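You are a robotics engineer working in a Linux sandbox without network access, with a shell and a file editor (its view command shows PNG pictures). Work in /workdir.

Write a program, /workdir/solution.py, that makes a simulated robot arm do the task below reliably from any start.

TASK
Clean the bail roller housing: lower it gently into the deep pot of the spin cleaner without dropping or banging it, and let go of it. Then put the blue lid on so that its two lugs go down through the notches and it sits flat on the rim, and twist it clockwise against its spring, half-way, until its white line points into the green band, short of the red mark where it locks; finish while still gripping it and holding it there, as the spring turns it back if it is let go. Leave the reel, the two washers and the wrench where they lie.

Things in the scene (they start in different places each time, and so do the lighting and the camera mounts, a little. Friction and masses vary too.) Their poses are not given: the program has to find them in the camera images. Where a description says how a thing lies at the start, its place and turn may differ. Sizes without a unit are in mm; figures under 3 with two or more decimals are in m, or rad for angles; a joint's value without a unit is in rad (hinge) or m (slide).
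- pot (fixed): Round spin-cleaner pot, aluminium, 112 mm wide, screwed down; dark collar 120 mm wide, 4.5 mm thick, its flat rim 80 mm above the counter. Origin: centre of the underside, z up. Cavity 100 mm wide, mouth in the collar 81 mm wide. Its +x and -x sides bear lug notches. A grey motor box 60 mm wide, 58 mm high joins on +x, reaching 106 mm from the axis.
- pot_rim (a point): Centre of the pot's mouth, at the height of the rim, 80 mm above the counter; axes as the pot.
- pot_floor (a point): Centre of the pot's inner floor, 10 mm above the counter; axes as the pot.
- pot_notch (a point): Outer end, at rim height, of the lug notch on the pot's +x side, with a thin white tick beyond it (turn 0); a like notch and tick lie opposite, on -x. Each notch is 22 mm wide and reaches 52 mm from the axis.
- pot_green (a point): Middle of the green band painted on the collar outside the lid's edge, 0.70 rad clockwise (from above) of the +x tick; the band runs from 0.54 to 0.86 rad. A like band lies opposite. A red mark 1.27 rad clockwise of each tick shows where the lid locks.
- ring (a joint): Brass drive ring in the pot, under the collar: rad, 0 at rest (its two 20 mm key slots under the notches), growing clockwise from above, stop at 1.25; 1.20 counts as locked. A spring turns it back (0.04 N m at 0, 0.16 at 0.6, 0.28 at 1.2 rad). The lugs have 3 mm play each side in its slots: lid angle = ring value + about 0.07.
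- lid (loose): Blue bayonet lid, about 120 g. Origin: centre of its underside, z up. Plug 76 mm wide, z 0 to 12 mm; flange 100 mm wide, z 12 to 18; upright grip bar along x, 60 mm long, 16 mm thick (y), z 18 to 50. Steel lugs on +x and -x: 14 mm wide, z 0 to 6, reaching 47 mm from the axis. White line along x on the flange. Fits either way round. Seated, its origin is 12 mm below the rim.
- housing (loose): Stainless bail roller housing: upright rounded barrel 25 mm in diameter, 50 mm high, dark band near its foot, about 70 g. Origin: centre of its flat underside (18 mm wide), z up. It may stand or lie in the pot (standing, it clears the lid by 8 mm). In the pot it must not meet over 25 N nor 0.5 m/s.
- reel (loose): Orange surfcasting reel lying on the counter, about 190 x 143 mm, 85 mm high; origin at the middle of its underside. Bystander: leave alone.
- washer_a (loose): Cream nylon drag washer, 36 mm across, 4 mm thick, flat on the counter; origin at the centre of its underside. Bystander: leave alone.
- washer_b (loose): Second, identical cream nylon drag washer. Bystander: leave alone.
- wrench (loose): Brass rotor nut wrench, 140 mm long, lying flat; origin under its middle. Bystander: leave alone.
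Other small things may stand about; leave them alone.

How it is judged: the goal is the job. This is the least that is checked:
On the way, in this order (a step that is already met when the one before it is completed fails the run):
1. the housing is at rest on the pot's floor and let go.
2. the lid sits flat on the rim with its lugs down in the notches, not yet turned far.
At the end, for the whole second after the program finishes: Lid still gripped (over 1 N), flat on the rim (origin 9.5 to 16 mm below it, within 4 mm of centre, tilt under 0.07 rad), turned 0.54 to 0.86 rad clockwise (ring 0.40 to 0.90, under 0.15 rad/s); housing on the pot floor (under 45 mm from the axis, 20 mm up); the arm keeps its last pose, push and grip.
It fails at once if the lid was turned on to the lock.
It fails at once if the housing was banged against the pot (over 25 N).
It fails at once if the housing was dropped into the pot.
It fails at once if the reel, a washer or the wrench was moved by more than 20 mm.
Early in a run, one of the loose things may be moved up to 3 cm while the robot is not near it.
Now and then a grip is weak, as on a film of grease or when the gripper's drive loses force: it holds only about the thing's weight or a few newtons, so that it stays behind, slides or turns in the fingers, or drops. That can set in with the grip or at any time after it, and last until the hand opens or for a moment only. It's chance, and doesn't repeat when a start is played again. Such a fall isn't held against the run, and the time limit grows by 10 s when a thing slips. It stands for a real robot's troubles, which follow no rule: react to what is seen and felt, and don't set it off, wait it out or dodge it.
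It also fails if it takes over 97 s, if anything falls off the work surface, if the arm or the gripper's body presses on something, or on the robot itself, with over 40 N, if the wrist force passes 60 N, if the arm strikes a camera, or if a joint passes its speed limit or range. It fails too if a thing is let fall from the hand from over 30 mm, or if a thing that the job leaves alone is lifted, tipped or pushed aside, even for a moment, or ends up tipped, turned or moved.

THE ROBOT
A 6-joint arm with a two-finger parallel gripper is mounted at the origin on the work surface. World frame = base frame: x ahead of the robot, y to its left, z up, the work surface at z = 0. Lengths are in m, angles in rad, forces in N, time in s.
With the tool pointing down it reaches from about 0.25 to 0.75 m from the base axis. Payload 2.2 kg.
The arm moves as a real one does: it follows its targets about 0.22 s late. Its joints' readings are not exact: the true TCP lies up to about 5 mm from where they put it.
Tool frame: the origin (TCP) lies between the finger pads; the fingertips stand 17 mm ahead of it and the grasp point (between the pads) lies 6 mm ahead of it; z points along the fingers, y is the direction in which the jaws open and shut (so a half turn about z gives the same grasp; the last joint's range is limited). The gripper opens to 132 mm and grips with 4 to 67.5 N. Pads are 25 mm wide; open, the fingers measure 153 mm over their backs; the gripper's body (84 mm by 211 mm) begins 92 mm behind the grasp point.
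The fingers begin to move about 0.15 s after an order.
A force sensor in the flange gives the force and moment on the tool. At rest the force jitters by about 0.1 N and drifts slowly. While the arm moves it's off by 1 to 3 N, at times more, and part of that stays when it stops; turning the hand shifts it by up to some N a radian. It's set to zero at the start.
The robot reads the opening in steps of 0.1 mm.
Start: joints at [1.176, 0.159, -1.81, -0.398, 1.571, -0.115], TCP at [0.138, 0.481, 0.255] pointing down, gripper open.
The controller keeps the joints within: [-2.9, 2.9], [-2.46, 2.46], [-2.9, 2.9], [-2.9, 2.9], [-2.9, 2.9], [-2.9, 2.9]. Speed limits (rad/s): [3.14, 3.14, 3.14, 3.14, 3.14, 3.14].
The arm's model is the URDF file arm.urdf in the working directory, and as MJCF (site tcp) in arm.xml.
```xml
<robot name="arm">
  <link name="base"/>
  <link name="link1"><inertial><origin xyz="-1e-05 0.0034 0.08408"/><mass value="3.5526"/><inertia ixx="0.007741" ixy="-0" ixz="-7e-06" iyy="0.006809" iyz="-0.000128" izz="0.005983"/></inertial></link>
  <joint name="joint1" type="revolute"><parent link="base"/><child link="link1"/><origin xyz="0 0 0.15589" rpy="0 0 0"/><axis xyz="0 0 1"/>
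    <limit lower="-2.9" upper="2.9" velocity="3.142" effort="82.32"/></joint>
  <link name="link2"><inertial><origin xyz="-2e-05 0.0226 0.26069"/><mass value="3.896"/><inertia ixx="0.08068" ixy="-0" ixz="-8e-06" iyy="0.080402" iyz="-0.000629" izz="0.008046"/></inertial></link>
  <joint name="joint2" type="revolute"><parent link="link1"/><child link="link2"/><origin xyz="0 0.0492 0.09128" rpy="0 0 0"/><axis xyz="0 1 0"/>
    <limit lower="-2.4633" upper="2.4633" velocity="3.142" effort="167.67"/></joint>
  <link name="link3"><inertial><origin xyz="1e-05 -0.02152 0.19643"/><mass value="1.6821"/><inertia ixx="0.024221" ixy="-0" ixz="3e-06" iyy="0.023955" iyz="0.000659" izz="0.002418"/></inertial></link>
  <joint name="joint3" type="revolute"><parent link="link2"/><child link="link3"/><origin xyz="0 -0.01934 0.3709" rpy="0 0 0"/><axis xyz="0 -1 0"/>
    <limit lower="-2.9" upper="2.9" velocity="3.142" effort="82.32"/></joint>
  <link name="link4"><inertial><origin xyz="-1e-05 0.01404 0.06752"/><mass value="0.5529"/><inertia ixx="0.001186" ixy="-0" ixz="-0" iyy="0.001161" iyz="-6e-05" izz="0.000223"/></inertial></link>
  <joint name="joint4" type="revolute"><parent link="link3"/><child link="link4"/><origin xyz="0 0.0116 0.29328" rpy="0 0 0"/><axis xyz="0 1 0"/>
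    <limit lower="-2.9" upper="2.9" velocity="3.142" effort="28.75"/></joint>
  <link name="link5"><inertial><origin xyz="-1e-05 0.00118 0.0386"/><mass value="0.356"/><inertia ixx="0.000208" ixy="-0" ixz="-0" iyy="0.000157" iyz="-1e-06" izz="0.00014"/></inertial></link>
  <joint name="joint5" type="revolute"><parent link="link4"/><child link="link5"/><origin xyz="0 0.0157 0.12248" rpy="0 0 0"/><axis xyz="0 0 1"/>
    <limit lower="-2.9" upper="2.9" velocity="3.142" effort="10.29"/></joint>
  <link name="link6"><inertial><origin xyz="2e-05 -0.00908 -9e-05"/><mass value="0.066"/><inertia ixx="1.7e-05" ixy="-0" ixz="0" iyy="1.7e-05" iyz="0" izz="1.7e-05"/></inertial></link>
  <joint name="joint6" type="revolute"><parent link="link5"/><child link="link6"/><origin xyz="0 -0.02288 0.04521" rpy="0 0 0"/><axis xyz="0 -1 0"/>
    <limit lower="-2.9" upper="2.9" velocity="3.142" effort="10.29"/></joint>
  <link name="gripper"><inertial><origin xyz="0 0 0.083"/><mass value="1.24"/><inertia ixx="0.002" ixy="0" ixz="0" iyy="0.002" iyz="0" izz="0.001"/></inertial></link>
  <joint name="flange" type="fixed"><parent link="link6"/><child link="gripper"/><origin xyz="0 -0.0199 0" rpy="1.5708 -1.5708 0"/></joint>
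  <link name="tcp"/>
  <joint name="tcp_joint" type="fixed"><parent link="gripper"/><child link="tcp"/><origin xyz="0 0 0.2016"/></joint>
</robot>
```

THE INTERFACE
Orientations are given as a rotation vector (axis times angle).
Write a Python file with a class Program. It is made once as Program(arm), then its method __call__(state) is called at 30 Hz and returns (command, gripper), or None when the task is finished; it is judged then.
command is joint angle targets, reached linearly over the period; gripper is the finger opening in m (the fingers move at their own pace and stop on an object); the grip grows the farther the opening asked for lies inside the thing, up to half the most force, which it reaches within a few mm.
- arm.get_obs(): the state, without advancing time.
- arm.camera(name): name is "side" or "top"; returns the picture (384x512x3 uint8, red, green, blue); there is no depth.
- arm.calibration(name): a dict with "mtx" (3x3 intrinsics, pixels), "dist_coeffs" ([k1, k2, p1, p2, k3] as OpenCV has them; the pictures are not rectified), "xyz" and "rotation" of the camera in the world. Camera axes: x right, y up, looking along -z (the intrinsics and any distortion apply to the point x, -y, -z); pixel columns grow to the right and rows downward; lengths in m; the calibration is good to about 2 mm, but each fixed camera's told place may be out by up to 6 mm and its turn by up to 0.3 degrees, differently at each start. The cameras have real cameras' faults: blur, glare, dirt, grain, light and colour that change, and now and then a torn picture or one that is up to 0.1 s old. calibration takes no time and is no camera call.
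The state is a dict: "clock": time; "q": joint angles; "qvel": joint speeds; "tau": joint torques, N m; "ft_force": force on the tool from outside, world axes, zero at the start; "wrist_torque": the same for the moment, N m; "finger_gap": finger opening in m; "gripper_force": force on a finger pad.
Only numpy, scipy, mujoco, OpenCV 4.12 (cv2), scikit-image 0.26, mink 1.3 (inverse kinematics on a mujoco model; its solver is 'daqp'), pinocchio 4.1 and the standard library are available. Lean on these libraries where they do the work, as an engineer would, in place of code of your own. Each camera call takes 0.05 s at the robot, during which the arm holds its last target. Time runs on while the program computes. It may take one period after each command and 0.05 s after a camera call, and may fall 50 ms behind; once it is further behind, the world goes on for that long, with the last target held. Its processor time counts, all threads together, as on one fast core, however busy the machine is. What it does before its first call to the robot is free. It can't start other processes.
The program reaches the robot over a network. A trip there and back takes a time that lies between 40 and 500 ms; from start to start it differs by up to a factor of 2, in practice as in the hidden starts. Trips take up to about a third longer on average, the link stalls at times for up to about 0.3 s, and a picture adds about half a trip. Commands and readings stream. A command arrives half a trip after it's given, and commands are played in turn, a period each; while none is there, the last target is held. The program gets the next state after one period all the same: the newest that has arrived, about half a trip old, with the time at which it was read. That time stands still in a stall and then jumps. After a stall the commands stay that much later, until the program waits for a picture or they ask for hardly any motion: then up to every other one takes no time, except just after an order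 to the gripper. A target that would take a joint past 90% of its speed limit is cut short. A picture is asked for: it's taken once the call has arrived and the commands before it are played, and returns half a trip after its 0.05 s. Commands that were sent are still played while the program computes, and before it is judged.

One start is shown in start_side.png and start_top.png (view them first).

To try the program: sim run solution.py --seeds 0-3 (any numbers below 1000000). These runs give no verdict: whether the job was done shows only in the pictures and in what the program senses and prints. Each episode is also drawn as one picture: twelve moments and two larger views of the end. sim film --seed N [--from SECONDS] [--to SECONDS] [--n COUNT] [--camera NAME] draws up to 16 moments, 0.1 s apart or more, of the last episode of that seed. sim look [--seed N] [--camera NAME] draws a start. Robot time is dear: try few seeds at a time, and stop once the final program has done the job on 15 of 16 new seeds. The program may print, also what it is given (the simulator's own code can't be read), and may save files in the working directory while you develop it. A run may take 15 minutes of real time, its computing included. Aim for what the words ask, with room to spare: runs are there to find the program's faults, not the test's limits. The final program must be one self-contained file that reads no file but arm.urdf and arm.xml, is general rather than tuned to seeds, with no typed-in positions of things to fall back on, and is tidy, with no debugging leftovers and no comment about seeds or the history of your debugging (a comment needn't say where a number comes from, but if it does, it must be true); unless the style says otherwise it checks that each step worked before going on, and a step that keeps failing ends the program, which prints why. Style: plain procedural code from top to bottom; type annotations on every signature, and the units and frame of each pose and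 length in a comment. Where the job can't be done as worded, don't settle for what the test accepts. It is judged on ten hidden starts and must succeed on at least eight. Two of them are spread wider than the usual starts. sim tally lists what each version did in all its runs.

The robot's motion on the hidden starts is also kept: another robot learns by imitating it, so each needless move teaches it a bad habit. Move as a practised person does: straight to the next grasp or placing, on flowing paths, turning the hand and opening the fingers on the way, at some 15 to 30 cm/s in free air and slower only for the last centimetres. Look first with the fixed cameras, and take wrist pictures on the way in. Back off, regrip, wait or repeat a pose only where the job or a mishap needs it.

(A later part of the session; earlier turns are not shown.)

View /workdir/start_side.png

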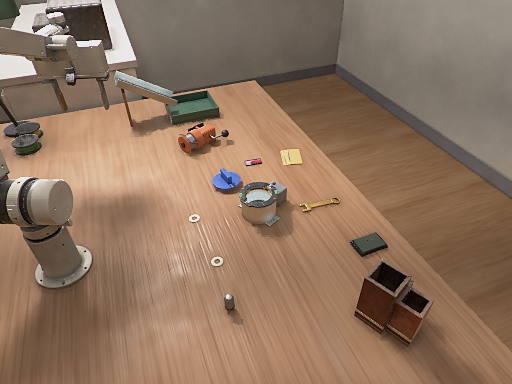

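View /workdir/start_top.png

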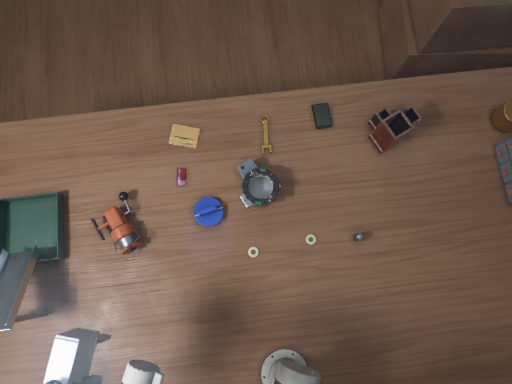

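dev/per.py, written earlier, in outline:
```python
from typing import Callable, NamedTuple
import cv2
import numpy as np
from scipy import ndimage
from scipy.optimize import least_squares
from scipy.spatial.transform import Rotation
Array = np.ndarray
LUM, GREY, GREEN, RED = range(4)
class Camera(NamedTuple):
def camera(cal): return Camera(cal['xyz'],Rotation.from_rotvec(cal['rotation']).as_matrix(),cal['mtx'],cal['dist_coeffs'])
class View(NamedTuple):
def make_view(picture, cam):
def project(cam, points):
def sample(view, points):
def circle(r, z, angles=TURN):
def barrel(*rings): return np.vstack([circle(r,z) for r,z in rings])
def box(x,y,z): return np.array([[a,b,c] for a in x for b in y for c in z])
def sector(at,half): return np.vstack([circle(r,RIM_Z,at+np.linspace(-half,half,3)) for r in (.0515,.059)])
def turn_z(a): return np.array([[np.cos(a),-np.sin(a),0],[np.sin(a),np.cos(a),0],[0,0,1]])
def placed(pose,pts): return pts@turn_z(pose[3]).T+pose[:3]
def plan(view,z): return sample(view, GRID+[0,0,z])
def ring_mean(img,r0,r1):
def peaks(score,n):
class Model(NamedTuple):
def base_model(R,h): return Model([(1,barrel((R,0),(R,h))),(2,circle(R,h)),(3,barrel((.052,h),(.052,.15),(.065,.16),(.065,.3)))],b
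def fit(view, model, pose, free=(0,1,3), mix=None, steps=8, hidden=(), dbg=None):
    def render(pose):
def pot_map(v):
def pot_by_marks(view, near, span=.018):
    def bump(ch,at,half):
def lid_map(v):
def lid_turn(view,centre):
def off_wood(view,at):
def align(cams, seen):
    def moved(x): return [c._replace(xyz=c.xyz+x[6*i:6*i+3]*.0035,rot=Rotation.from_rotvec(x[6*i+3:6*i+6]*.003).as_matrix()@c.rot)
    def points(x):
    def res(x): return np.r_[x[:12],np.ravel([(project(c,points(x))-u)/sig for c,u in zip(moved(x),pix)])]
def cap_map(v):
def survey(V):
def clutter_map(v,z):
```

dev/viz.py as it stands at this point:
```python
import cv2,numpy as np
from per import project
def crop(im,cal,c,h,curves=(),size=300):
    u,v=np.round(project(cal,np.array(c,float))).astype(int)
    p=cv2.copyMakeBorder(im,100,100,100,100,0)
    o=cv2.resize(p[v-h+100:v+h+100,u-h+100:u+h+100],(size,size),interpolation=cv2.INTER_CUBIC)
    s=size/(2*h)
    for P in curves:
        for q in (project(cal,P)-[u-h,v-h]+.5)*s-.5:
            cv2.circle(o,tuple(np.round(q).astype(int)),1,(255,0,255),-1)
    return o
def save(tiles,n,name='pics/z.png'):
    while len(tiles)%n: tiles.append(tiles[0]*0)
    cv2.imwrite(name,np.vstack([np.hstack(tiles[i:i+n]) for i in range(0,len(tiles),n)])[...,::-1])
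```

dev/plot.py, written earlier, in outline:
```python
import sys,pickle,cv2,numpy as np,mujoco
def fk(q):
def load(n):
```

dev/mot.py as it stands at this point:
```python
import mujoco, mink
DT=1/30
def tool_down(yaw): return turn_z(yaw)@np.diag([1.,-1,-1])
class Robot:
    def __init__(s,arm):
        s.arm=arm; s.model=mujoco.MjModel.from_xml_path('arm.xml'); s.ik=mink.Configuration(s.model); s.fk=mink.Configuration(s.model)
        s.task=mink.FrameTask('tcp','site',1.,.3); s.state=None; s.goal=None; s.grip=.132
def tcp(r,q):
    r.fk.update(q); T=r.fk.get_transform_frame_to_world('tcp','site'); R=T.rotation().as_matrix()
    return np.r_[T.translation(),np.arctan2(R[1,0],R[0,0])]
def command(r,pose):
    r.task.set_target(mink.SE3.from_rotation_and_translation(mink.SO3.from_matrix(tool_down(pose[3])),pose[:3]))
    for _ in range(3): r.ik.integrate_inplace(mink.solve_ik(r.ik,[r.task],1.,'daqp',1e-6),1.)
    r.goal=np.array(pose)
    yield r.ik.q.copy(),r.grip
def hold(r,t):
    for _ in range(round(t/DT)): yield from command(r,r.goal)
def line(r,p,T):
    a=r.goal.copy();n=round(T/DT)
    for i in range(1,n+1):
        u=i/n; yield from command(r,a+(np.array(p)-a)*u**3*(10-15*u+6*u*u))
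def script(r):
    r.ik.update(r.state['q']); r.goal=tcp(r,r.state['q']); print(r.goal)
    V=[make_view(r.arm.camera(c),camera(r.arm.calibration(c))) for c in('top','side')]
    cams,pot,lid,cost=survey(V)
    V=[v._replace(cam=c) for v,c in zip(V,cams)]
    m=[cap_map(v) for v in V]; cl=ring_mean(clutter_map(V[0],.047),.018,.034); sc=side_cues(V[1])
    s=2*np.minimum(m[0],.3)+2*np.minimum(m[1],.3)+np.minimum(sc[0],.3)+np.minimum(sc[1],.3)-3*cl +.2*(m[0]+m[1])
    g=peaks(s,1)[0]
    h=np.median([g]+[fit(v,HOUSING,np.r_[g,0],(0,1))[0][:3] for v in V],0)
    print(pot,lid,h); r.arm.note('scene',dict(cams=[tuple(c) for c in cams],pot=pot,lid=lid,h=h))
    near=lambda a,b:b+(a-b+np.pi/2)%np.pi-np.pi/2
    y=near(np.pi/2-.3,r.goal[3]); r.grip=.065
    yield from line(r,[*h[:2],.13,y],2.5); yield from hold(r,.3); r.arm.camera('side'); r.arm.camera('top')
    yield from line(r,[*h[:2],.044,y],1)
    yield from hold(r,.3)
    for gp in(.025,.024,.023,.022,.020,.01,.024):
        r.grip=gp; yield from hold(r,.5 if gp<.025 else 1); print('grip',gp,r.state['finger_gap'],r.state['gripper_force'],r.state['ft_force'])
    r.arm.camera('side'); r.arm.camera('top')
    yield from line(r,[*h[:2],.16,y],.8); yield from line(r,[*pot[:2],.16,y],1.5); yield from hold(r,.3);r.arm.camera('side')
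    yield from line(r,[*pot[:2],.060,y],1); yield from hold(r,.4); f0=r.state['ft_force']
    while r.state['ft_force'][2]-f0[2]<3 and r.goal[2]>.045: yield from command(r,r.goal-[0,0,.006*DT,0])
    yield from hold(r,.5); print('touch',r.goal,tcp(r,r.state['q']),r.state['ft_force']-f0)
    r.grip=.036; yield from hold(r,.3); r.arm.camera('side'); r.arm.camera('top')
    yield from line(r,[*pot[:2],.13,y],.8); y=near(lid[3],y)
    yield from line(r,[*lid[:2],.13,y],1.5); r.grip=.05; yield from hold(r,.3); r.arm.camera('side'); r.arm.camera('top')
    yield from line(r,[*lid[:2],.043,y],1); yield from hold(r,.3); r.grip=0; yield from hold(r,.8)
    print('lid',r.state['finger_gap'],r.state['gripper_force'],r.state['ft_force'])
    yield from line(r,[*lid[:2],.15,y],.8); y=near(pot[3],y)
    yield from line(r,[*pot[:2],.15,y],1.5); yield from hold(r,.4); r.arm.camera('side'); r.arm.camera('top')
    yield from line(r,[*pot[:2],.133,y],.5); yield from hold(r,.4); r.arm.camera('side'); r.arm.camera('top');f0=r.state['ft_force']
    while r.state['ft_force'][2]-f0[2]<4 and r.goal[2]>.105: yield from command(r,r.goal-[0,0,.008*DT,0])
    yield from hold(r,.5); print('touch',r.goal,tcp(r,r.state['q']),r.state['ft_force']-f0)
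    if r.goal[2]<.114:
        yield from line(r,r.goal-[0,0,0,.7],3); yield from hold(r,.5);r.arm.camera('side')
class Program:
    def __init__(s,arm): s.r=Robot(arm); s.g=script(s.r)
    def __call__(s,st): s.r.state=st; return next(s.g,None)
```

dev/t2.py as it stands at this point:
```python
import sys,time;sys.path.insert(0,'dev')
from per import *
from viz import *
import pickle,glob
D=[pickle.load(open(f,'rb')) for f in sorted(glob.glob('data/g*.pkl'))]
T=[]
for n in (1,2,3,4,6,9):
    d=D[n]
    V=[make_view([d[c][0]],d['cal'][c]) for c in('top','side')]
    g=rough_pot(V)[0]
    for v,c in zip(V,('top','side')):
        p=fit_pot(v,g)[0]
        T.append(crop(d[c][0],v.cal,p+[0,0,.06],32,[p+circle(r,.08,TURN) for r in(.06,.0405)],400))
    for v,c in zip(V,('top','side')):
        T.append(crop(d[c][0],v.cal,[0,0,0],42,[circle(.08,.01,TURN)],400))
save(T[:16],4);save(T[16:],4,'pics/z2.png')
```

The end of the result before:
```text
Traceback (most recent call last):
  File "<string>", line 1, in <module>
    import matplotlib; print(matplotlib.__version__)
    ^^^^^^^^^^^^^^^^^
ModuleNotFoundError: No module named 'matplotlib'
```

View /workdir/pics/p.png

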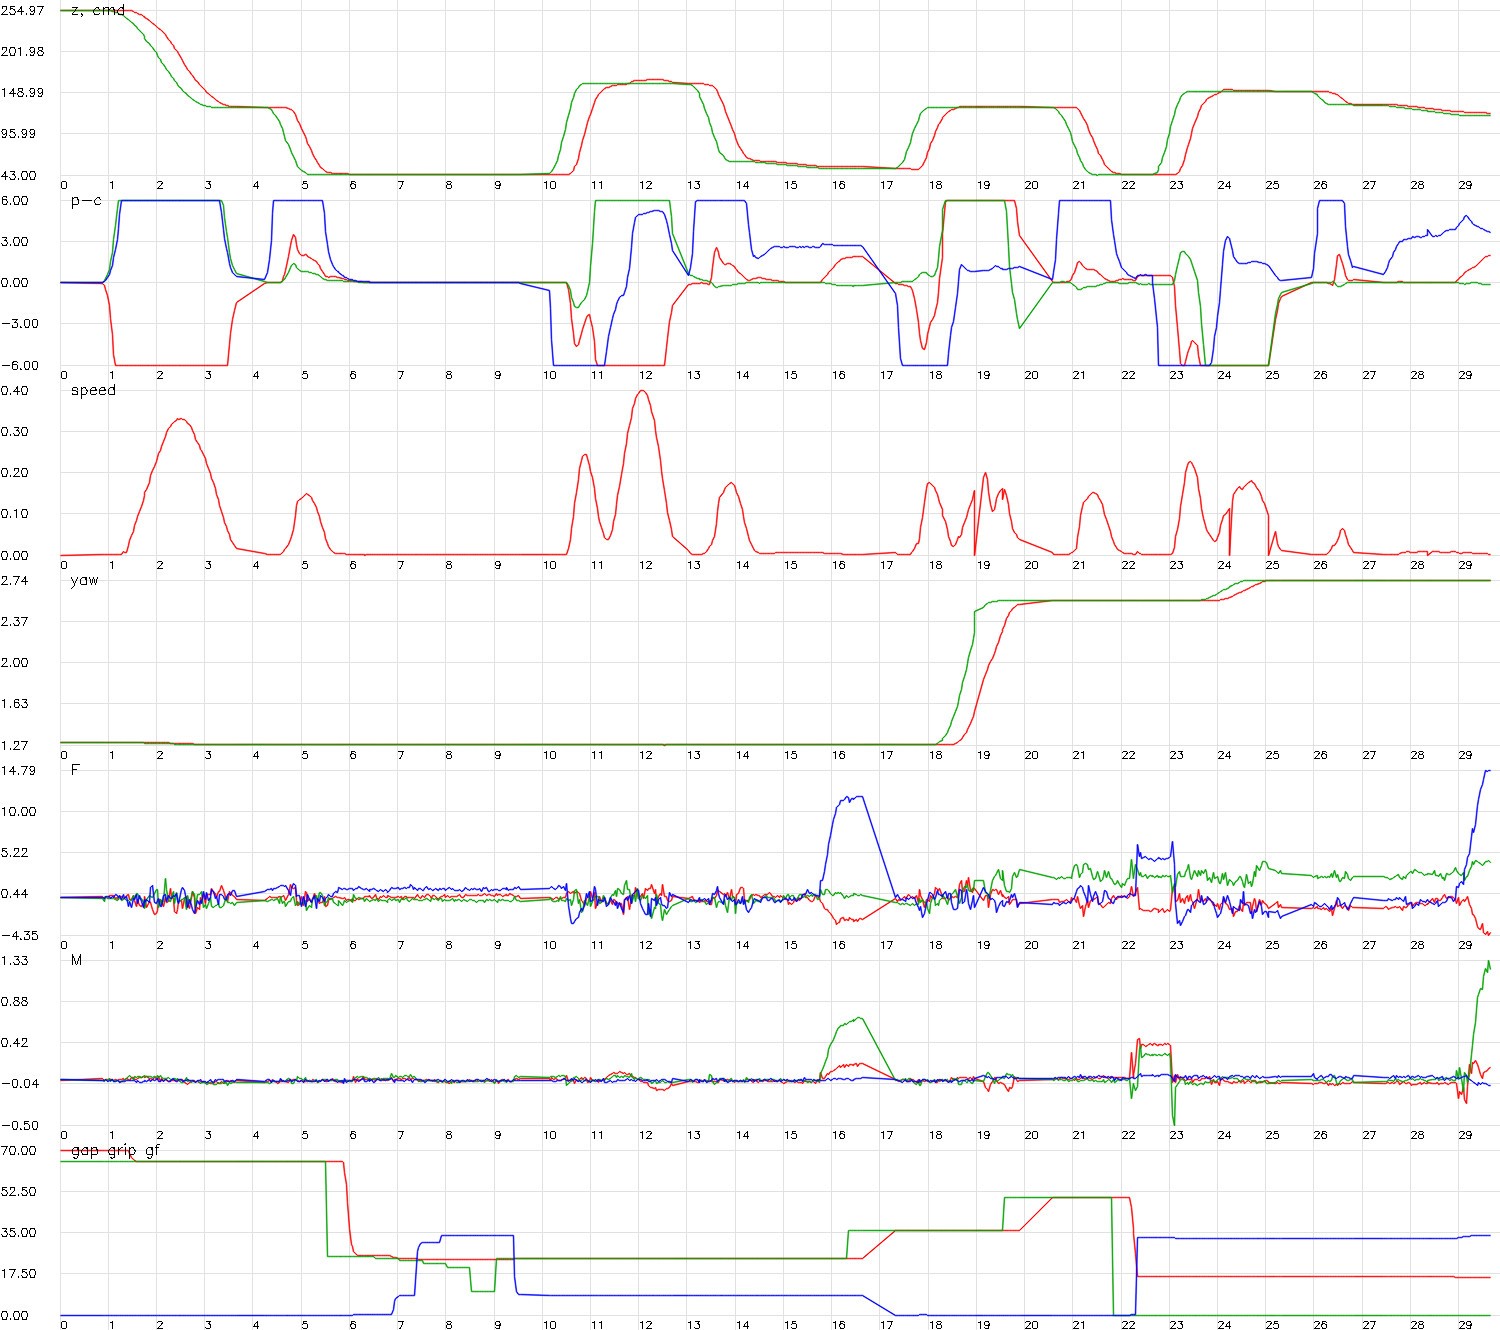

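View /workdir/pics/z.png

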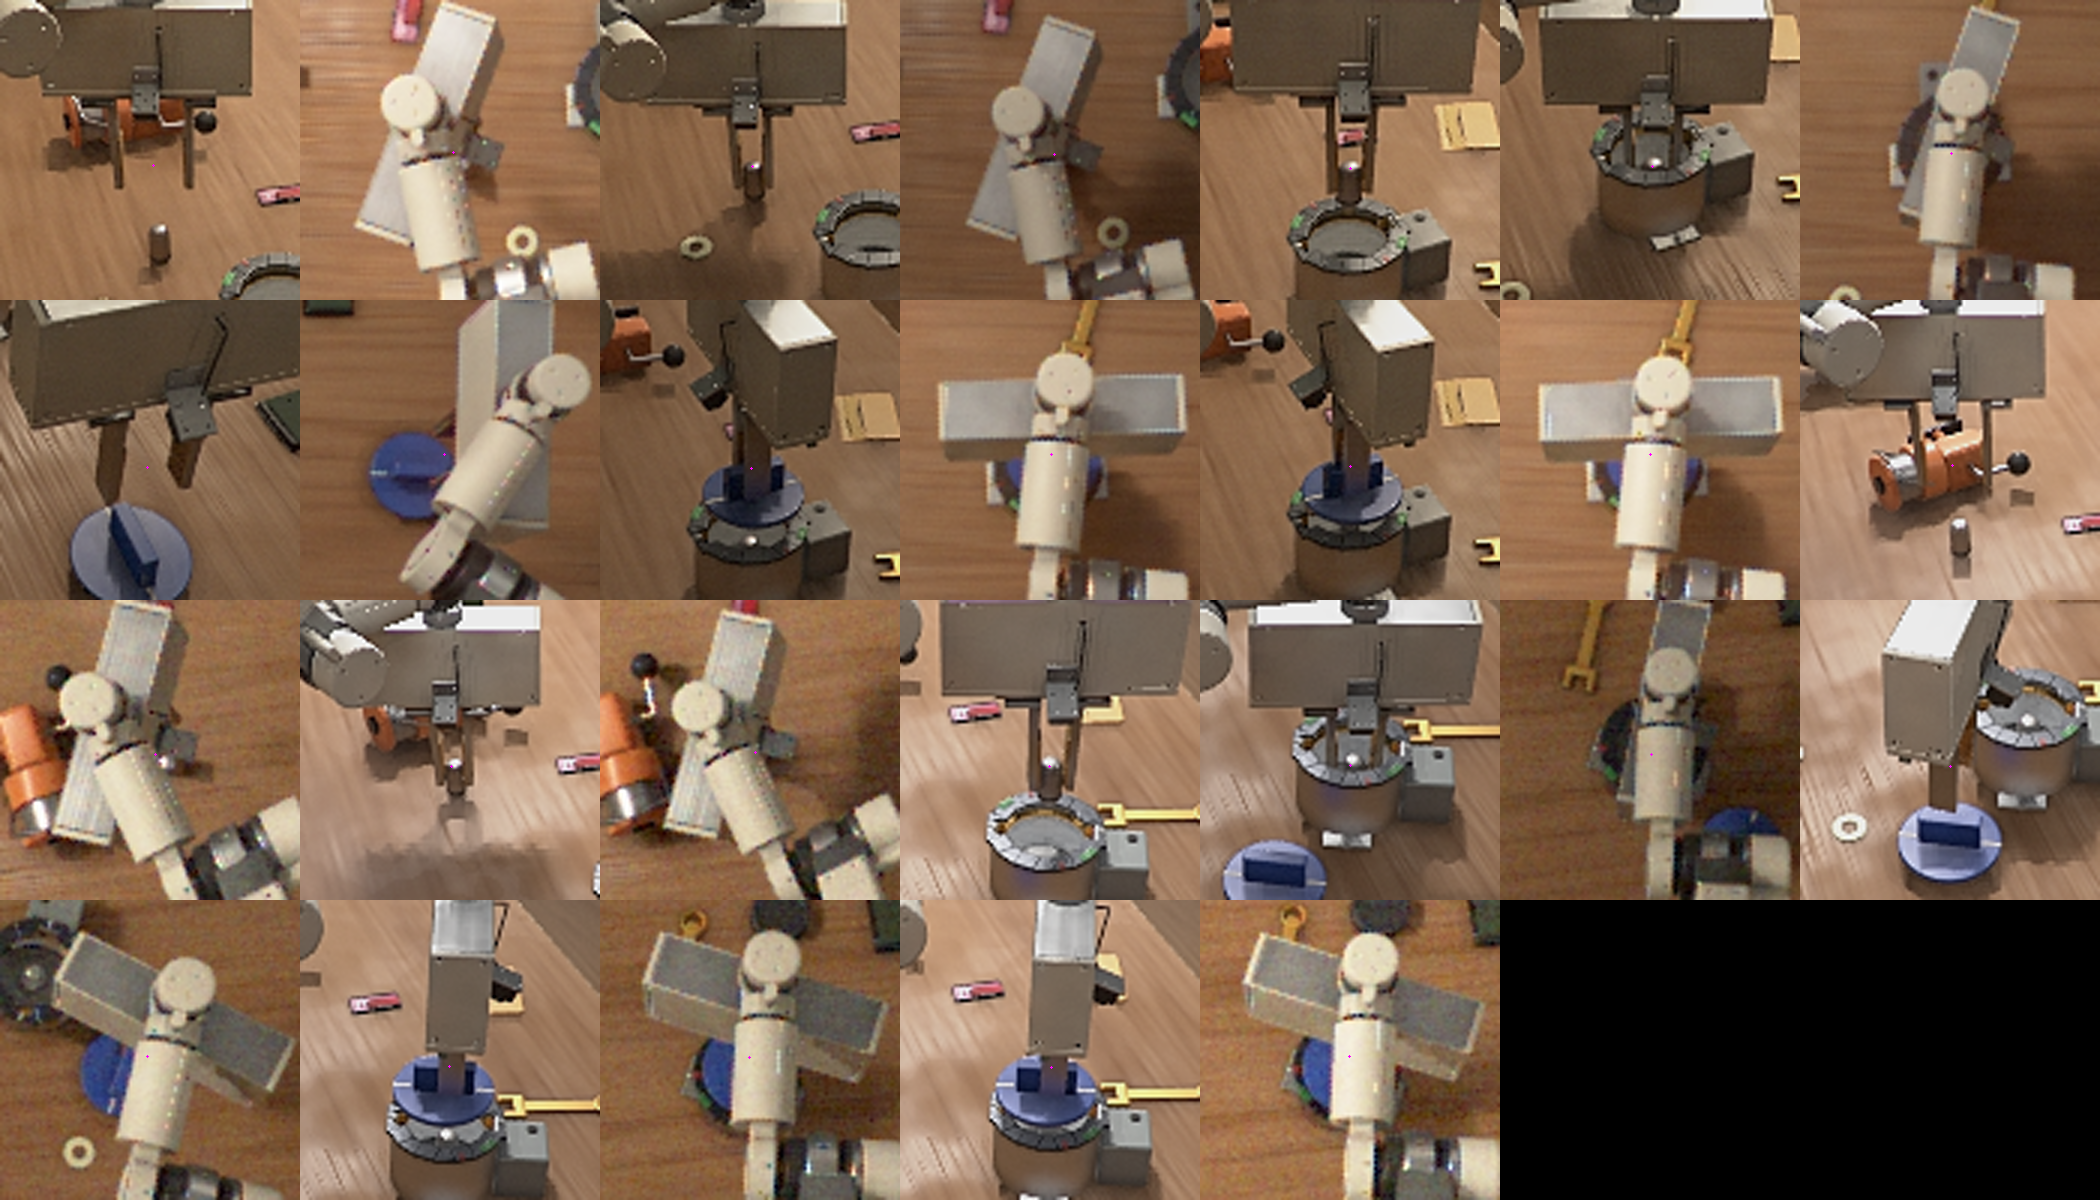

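```bash
cd /workdir; python - <<'E'
s=open('dev/mot.py').read()
a=s.index("    yield from line(r,[*h[:2],.044,y],1)"); b=s.index("class Program")
s=s[:a]+'''    home=tcp(r,r.arm.get_obs()['q']); home=np.array([.138,.48,.255,1.29])
    for z in (.063,.059,.055,.051,.047,.043,.037,.030):
        yield from line(r,[*h[:2],z,y],.8 if z>.06 else .2); yield from hold(r,.4 if z>.06 else .1)
        r.grip=0; yield from hold(r,.7); print('tip',round(z-.017,3),r.state['finger_gap'],r.state['gripper_force'])
        r.grip=.03; yield from hold(r,.2)
    yield from line(r,[*h[:2],.044,y],.4); yield from hold(r,.2); r.grip=0; yield from hold(r,.5)
    yield from line(r,[*h[:2],.16,y],.7)
    for i,c in enumerate(line(r,[*pot[:2],.16,y],1.8)):
        if i==12: r.grip=.03
        yield c
    yield from line(r,home,2.5); yield from hold(r,.4); r.arm.camera('side'); r.arm.camera('top')
'''+s[b:]
open('dev/mot2.py','w').write(s)
E
cat dev/per.py dev/mot2.py dev/wrap.py > exp2.py; sim run exp2.py --seeds 4-6
cat > dev/t5.py <<'E'
import sys;sys.path.insert(0,'dev')
from per import *
from viz import *
from plot import *
np.set_printoptions(precision=2,suppress=True,linewidth=220)
dbg=[]
for n in(0,1):
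    L,D=load(n); pot=L['scene']['pot']
    for c,st,im in L['pics'][-4:]:
        if c!='side':continue
        cam=Camera(*L['scene']['cams'][1]);p=fk(st['q']); v=make_view(im,cam)
        hid=[placed(p,box((-.045,.045),(-.108,.108),(.08,.2))),placed(p,box((-.09,0),(-.02,.02),(.06,.13)))]
        k=-1 if (turn_z(p[3])[:,1]@(cam.xyz-p[:3]))<0 else 1
        hid.append(placed(p,box((-.016,.016),(k*.006,k*.022),(-.02,.09))))
        for g in(0,.7,.9):
            f=fit(v,LID,p-[0,0,.043,0],mix=np.eye(3)-g/3,hidden=hid,dbg=dbg)
            print(n,g,(f[0]-pot)[:2]*1e3,f[0][3]-p[3],f[1])
    F=D['f'][-3:].mean(0)-D['f'][-75:-65].mean(0);M=D['m'][-3:].mean(0)-D['m'][-75:-65].mean(0);h=-.2446
    print('contact',np.array([(h*F[0]-M[1])/F[2],(M[0]+h*F[1])/F[2]])*1e3,F,M)
save([cv2.resize(np.clip(i+(0 if j%3==0 else 80),0,255).astype(np.uint8),(240,220),interpolation=0) for j,p in enumerate(dbg) for i in p],6)
T=[]
for n in(2,3,4):
    L,D=load(n); T+=[L['pics'][0][2],L['pics'][-1][2],L['pics'][-2][2]]
save(T,3,'pics/z2.png')
E
python dev/t5.py
```

View /workdir/pics/z.png

View /workdir/pics/z2.png

```text
seed 4: ran (22.79 s, 0.21 s of it while the program computed)
  peaks (forces smoothed over 0.04 s; joint_speed as a share of its limit): {'wrist_N': 2.38, 'joint_speed': 0.53}
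  printed:
    [0.1379117  0.48012455 0.25459613 1.29100144]
    [ 0.60678828 -0.09582651  0.          0.43193252] [0.5838688  0.28353876 0.         1.08585973] [ 0.64037769 -0.29557497  0.        ]
    tip 0.046 0.016649999999999998 29.689295491261873
    log 3
    tip 0.042 0.0213 29.6911371776514
    tip 0.038 0.022799999999999997 33.74013508495409
    tip 0.034 0.023249999999999996 33.73778251378907
    tip 0.03 0.023549999999999998 33.73467627501668
    tip 0.026 0.0237 33.740183989457364
    tip 0.02 0.023849999999999996 33.74590634834021
    tip 0.013 0.023999999999999997 33.75176749192178
seed 5: stopped at 8.02 s: the force at the wrist passed 60 N (8.02 s, 0.39 s of it while the program computed)
  peaks (forces smoothed over 0.04 s; joint_speed as a share of its limit): {'wrist_N': 60.15, 'joint_speed': 0.48}
  printed:
    [0.13791202 0.48012921 0.2546039  1.29101571]
    [ 0.66518561 -0.02838922  0.          2.90315343] [0.3731104  0.28626808 0.         2.32094895] [ 0.41481343 -0.14        0.        ]
    tip 0.046 0.0052499999999999995 29.490500145582246
    log 4
    tip 0.042 0.00045 22.787228158325448
seed 6: ran (22.8 s, 0.44 s of it while the program computed)
  peaks (forces smoothed over 0.04 s; joint_speed as a share of its limit): {'wrist_N': 2.39, 'joint_speed': 0.6}
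  printed:
    [0.13792213 0.48012296 0.25460276 1.2909767 ]
    [0.46737946 0.06949513 0.         3.01439162] [0.67123681 0.15097674 0.         1.08846363] [ 0.50527403 -0.314       0.        ]
    tip 0.046 0.016499999999999997 29.56770873563073
    log 2
    tip 0.042 0.020999999999999998 29.572065473812472
    tip 0.038 0.022799999999999997 33.74807115573276
    tip 0.034 0.023399999999999997 33.741766038368866
    tip 0.03 0.023549999999999998 33.7406478415096
    tip 0.026 0.0237 33.744475865228196
    tip 0.02 0.023849999999999996 33.74981000018124
    tip 0.013 0.023999999999999997 33.75282356997559
seed 4 drawn, picture: /workdir/pics/film_17_4.png
seed 5 drawn, picture: /workdir/pics/film_17_5.png
seed 6 drawn, picture: /workdir/pics/film_17_6.png
3 run
0 0 [ 0.96 -7.31] -0.07107894172911731 0.6996416577184097
0 0.7 [ 0.75 -7.45] -0.0683106596659709 0.8160906430360948
0 0.9 [ 0.82 -7.18] -0.03832287024931586 0.893156341411768
0 0 [-0.05 -6.05] -0.08548514465849208 0.6112366349942355
0 0.7 [ 0.34 -5.72] -0.050869435791283585 0.7633101474878798
0 0.9 [ 0.64 -4.61] -0.01610106777498816 0.8712606441755308
contact [27.04 -5.43] [-2.67 -0.55 11.7 ] [-0.2   0.34 -0.04]
1 0 [-6.14 -2.2 ] -0.010957372263493692 0.6513602683017536
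1 0.7 [-5.49 -1.54] -0.022993470796249582 0.7786821318497746
1 0.9 [-5.42 -0.76] -0.02795188356211309 0.8715076642816786
1 0 [-4.86 -0.82] -0.013155090627150479 0.586269359788174
1 0.7 [-4.71 -0.33] -0.025371570625494222 0.7526924386171567
1 0.9 [-4.61  0.18] -0.04182204254916799 0.8751228240607415
contact [-34.1  -17.99] [-2.98  1.77 15.35] [ 0.16  1.25 -0.09]
```

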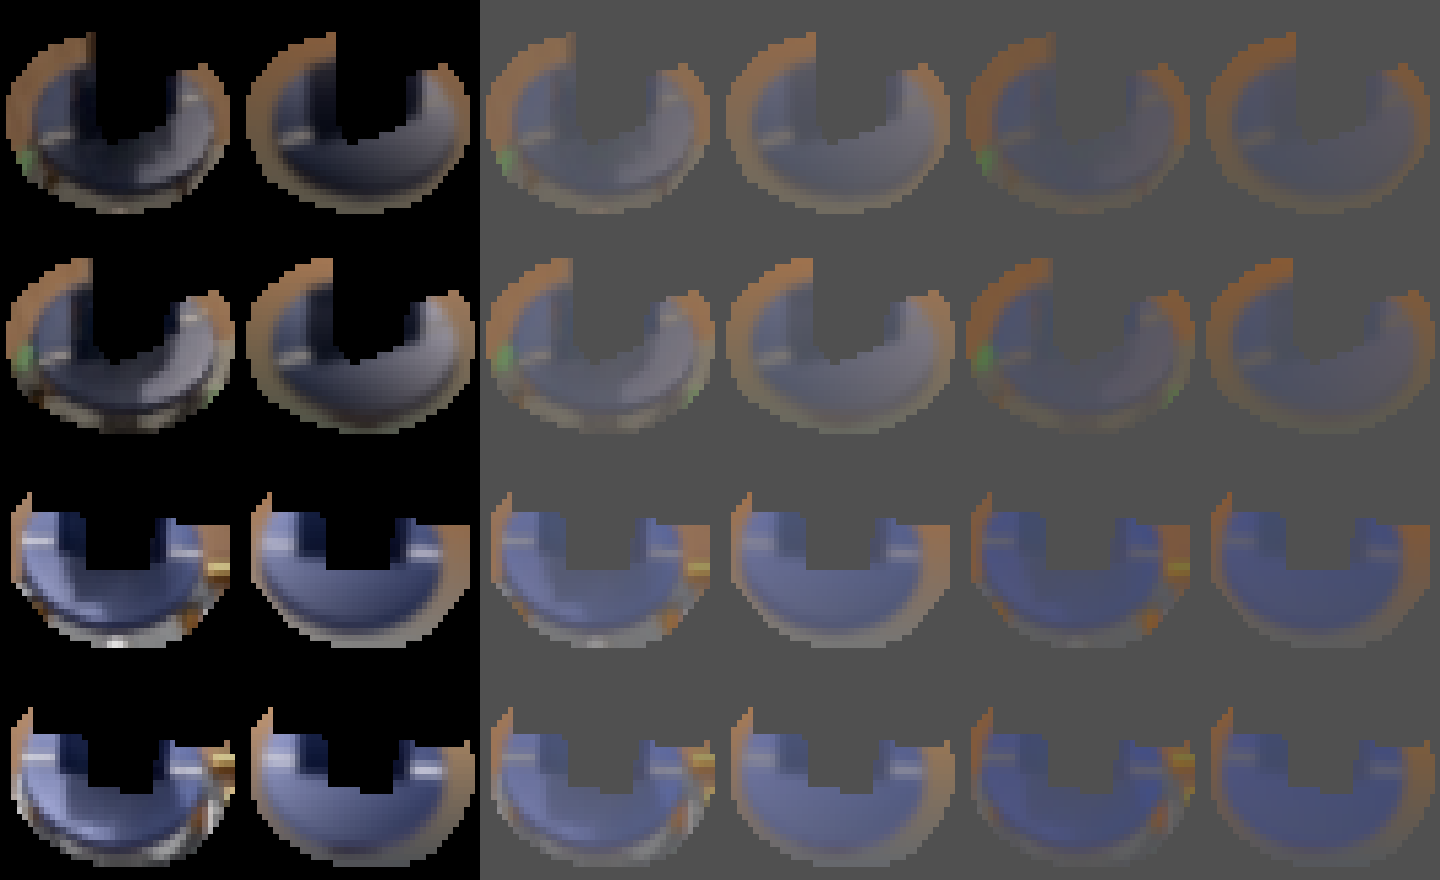

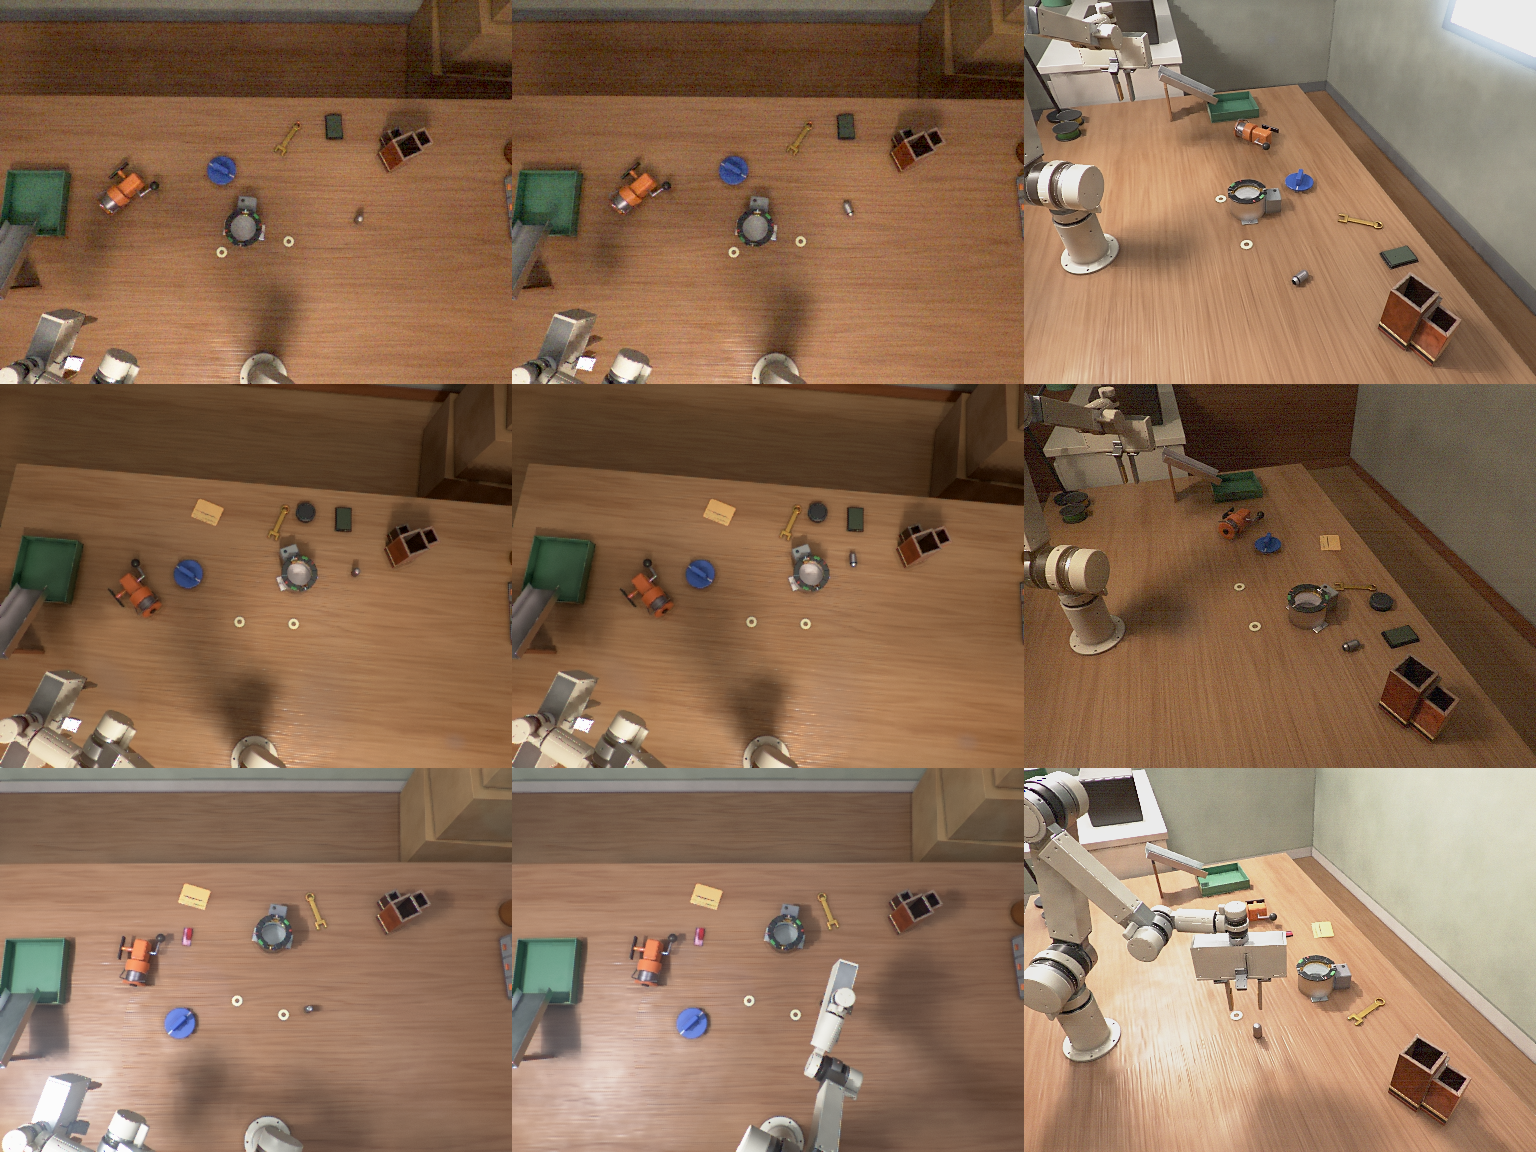

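```bash
cd /workdir; cat > dev/t6.py <<'E'
import sys;sys.path.insert(0,'dev')
from per import *
from viz import *
from plot import *
import glob
np.set_printoptions(precision=2,suppress=True,linewidth=220)
D=[pickle.load(open(f,'rb')) for f in sorted(glob.glob('data/g*.pkl'))]
for n,d in enumerate(D):
    o=[]
    for c in('top','side'):
        a,b=[cv2.cvtColor(i,7).astype(np.float32) for i in d[c]]
        o+=[max(np.abs(cv2.phaseCorrelate(a[r:r+64].copy(),b[r:r+64].copy())[0]).max() for r in range(0,384,64)),np.abs(cv2.blur(a-b,(5,5))).mean(1).max()]
    print(n,np.array(o))
d=D[0];V=[make_view(d[c][0],camera(d['cal'][c])) for c in('top','side')];cams=survey(V)[0]
def tri(pt,ps):
    px=[project(camera(d['cal'][k]),np.array([.78,-.42,.06])).round()-55+(np.array(p)+.5)*110/600-.5 for k,p in(('top',pt),('side',ps))]
    return least_squares(lambda X:np.ravel([project(c,X)-u for c,u in zip(cams,px)]),[.7,-.4,.1]).x*1e3
print(tri((394,411),(300,372)),tri((330,303),(135,257)),tri((435,254),(241,157)),tri((498,355),(398,265)))
T=[]
for n in(2,3,4):
    L,_=load(n);h=L['scene']['h']
    for i in (1,2,-2,-1):
        c,st,im=L['pics'][i];T.append(crop(im,Camera(*L['scene']['cams'][c=='side']),h+[0,0,.02],30,[h+circle(.0125,.047)]))
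save(T,4)
E
python dev/t6.py
```

View /workdir/pics/z.png

```text
0 [ 0.02  2.31  0.04 18.08]
1 [ 0.07  6.36  0.02 10.4 ]
2 [ 0.03 18.93  0.02  9.52]
3 [ 0.05  3.38  0.05 16.34]
4 [ 0.04  9.29  0.06 13.55]
5 [ 0.1  45.69  0.04  5.99]
6 [ 0.03  0.25  0.04 19.08]
7 [0.03 5.49 0.03 2.66]
8 [ 0.07 18.13  0.04  6.91]
9 [ 0.13 24.57  0.06 19.38]
10 [0.05 2.99 0.02 1.26]
11 [ 0.05 36.09  0.02  9.02]
[ 725.45 -468.35   92.86] [ 718.72 -406.69  109.48] [ 721.5  -433.95  201.49] [ 725.07 -489.79  189.9 ]
```

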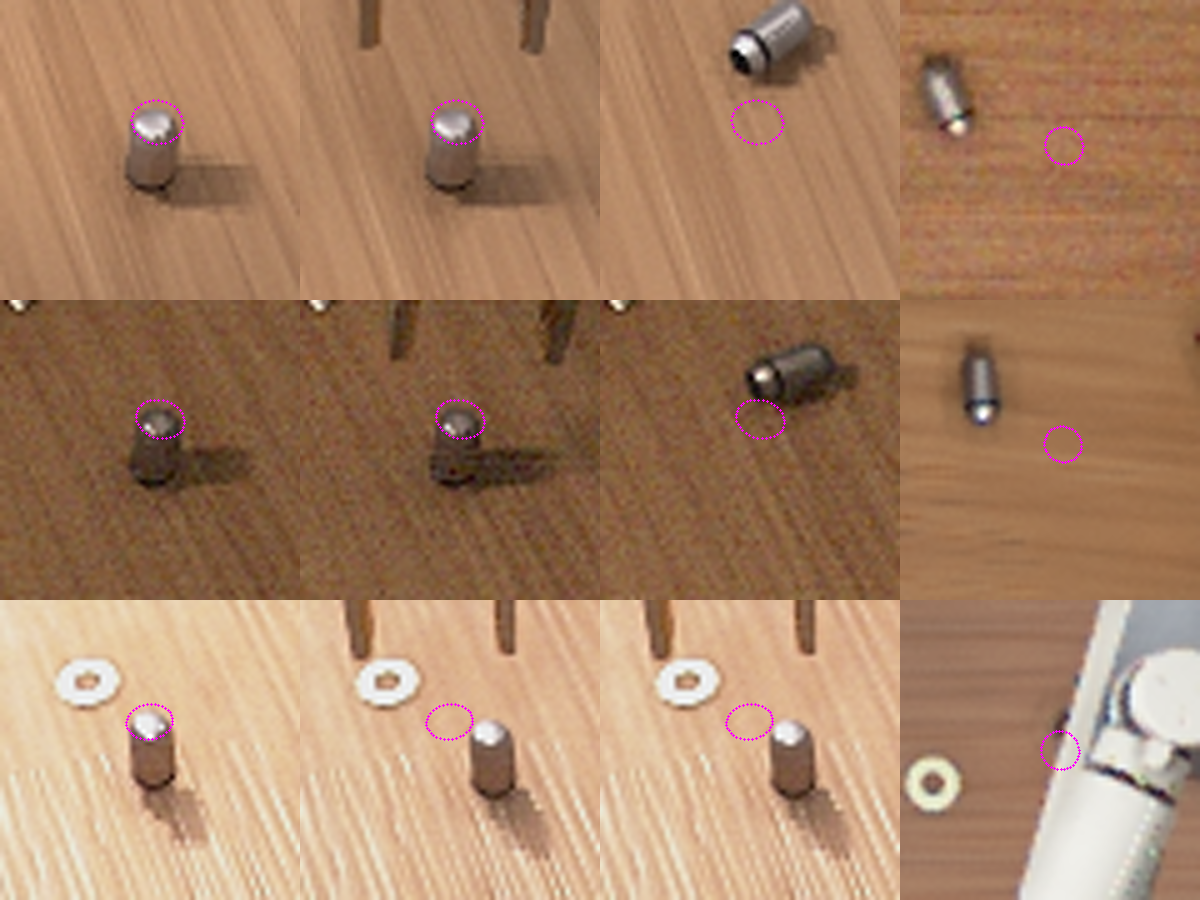

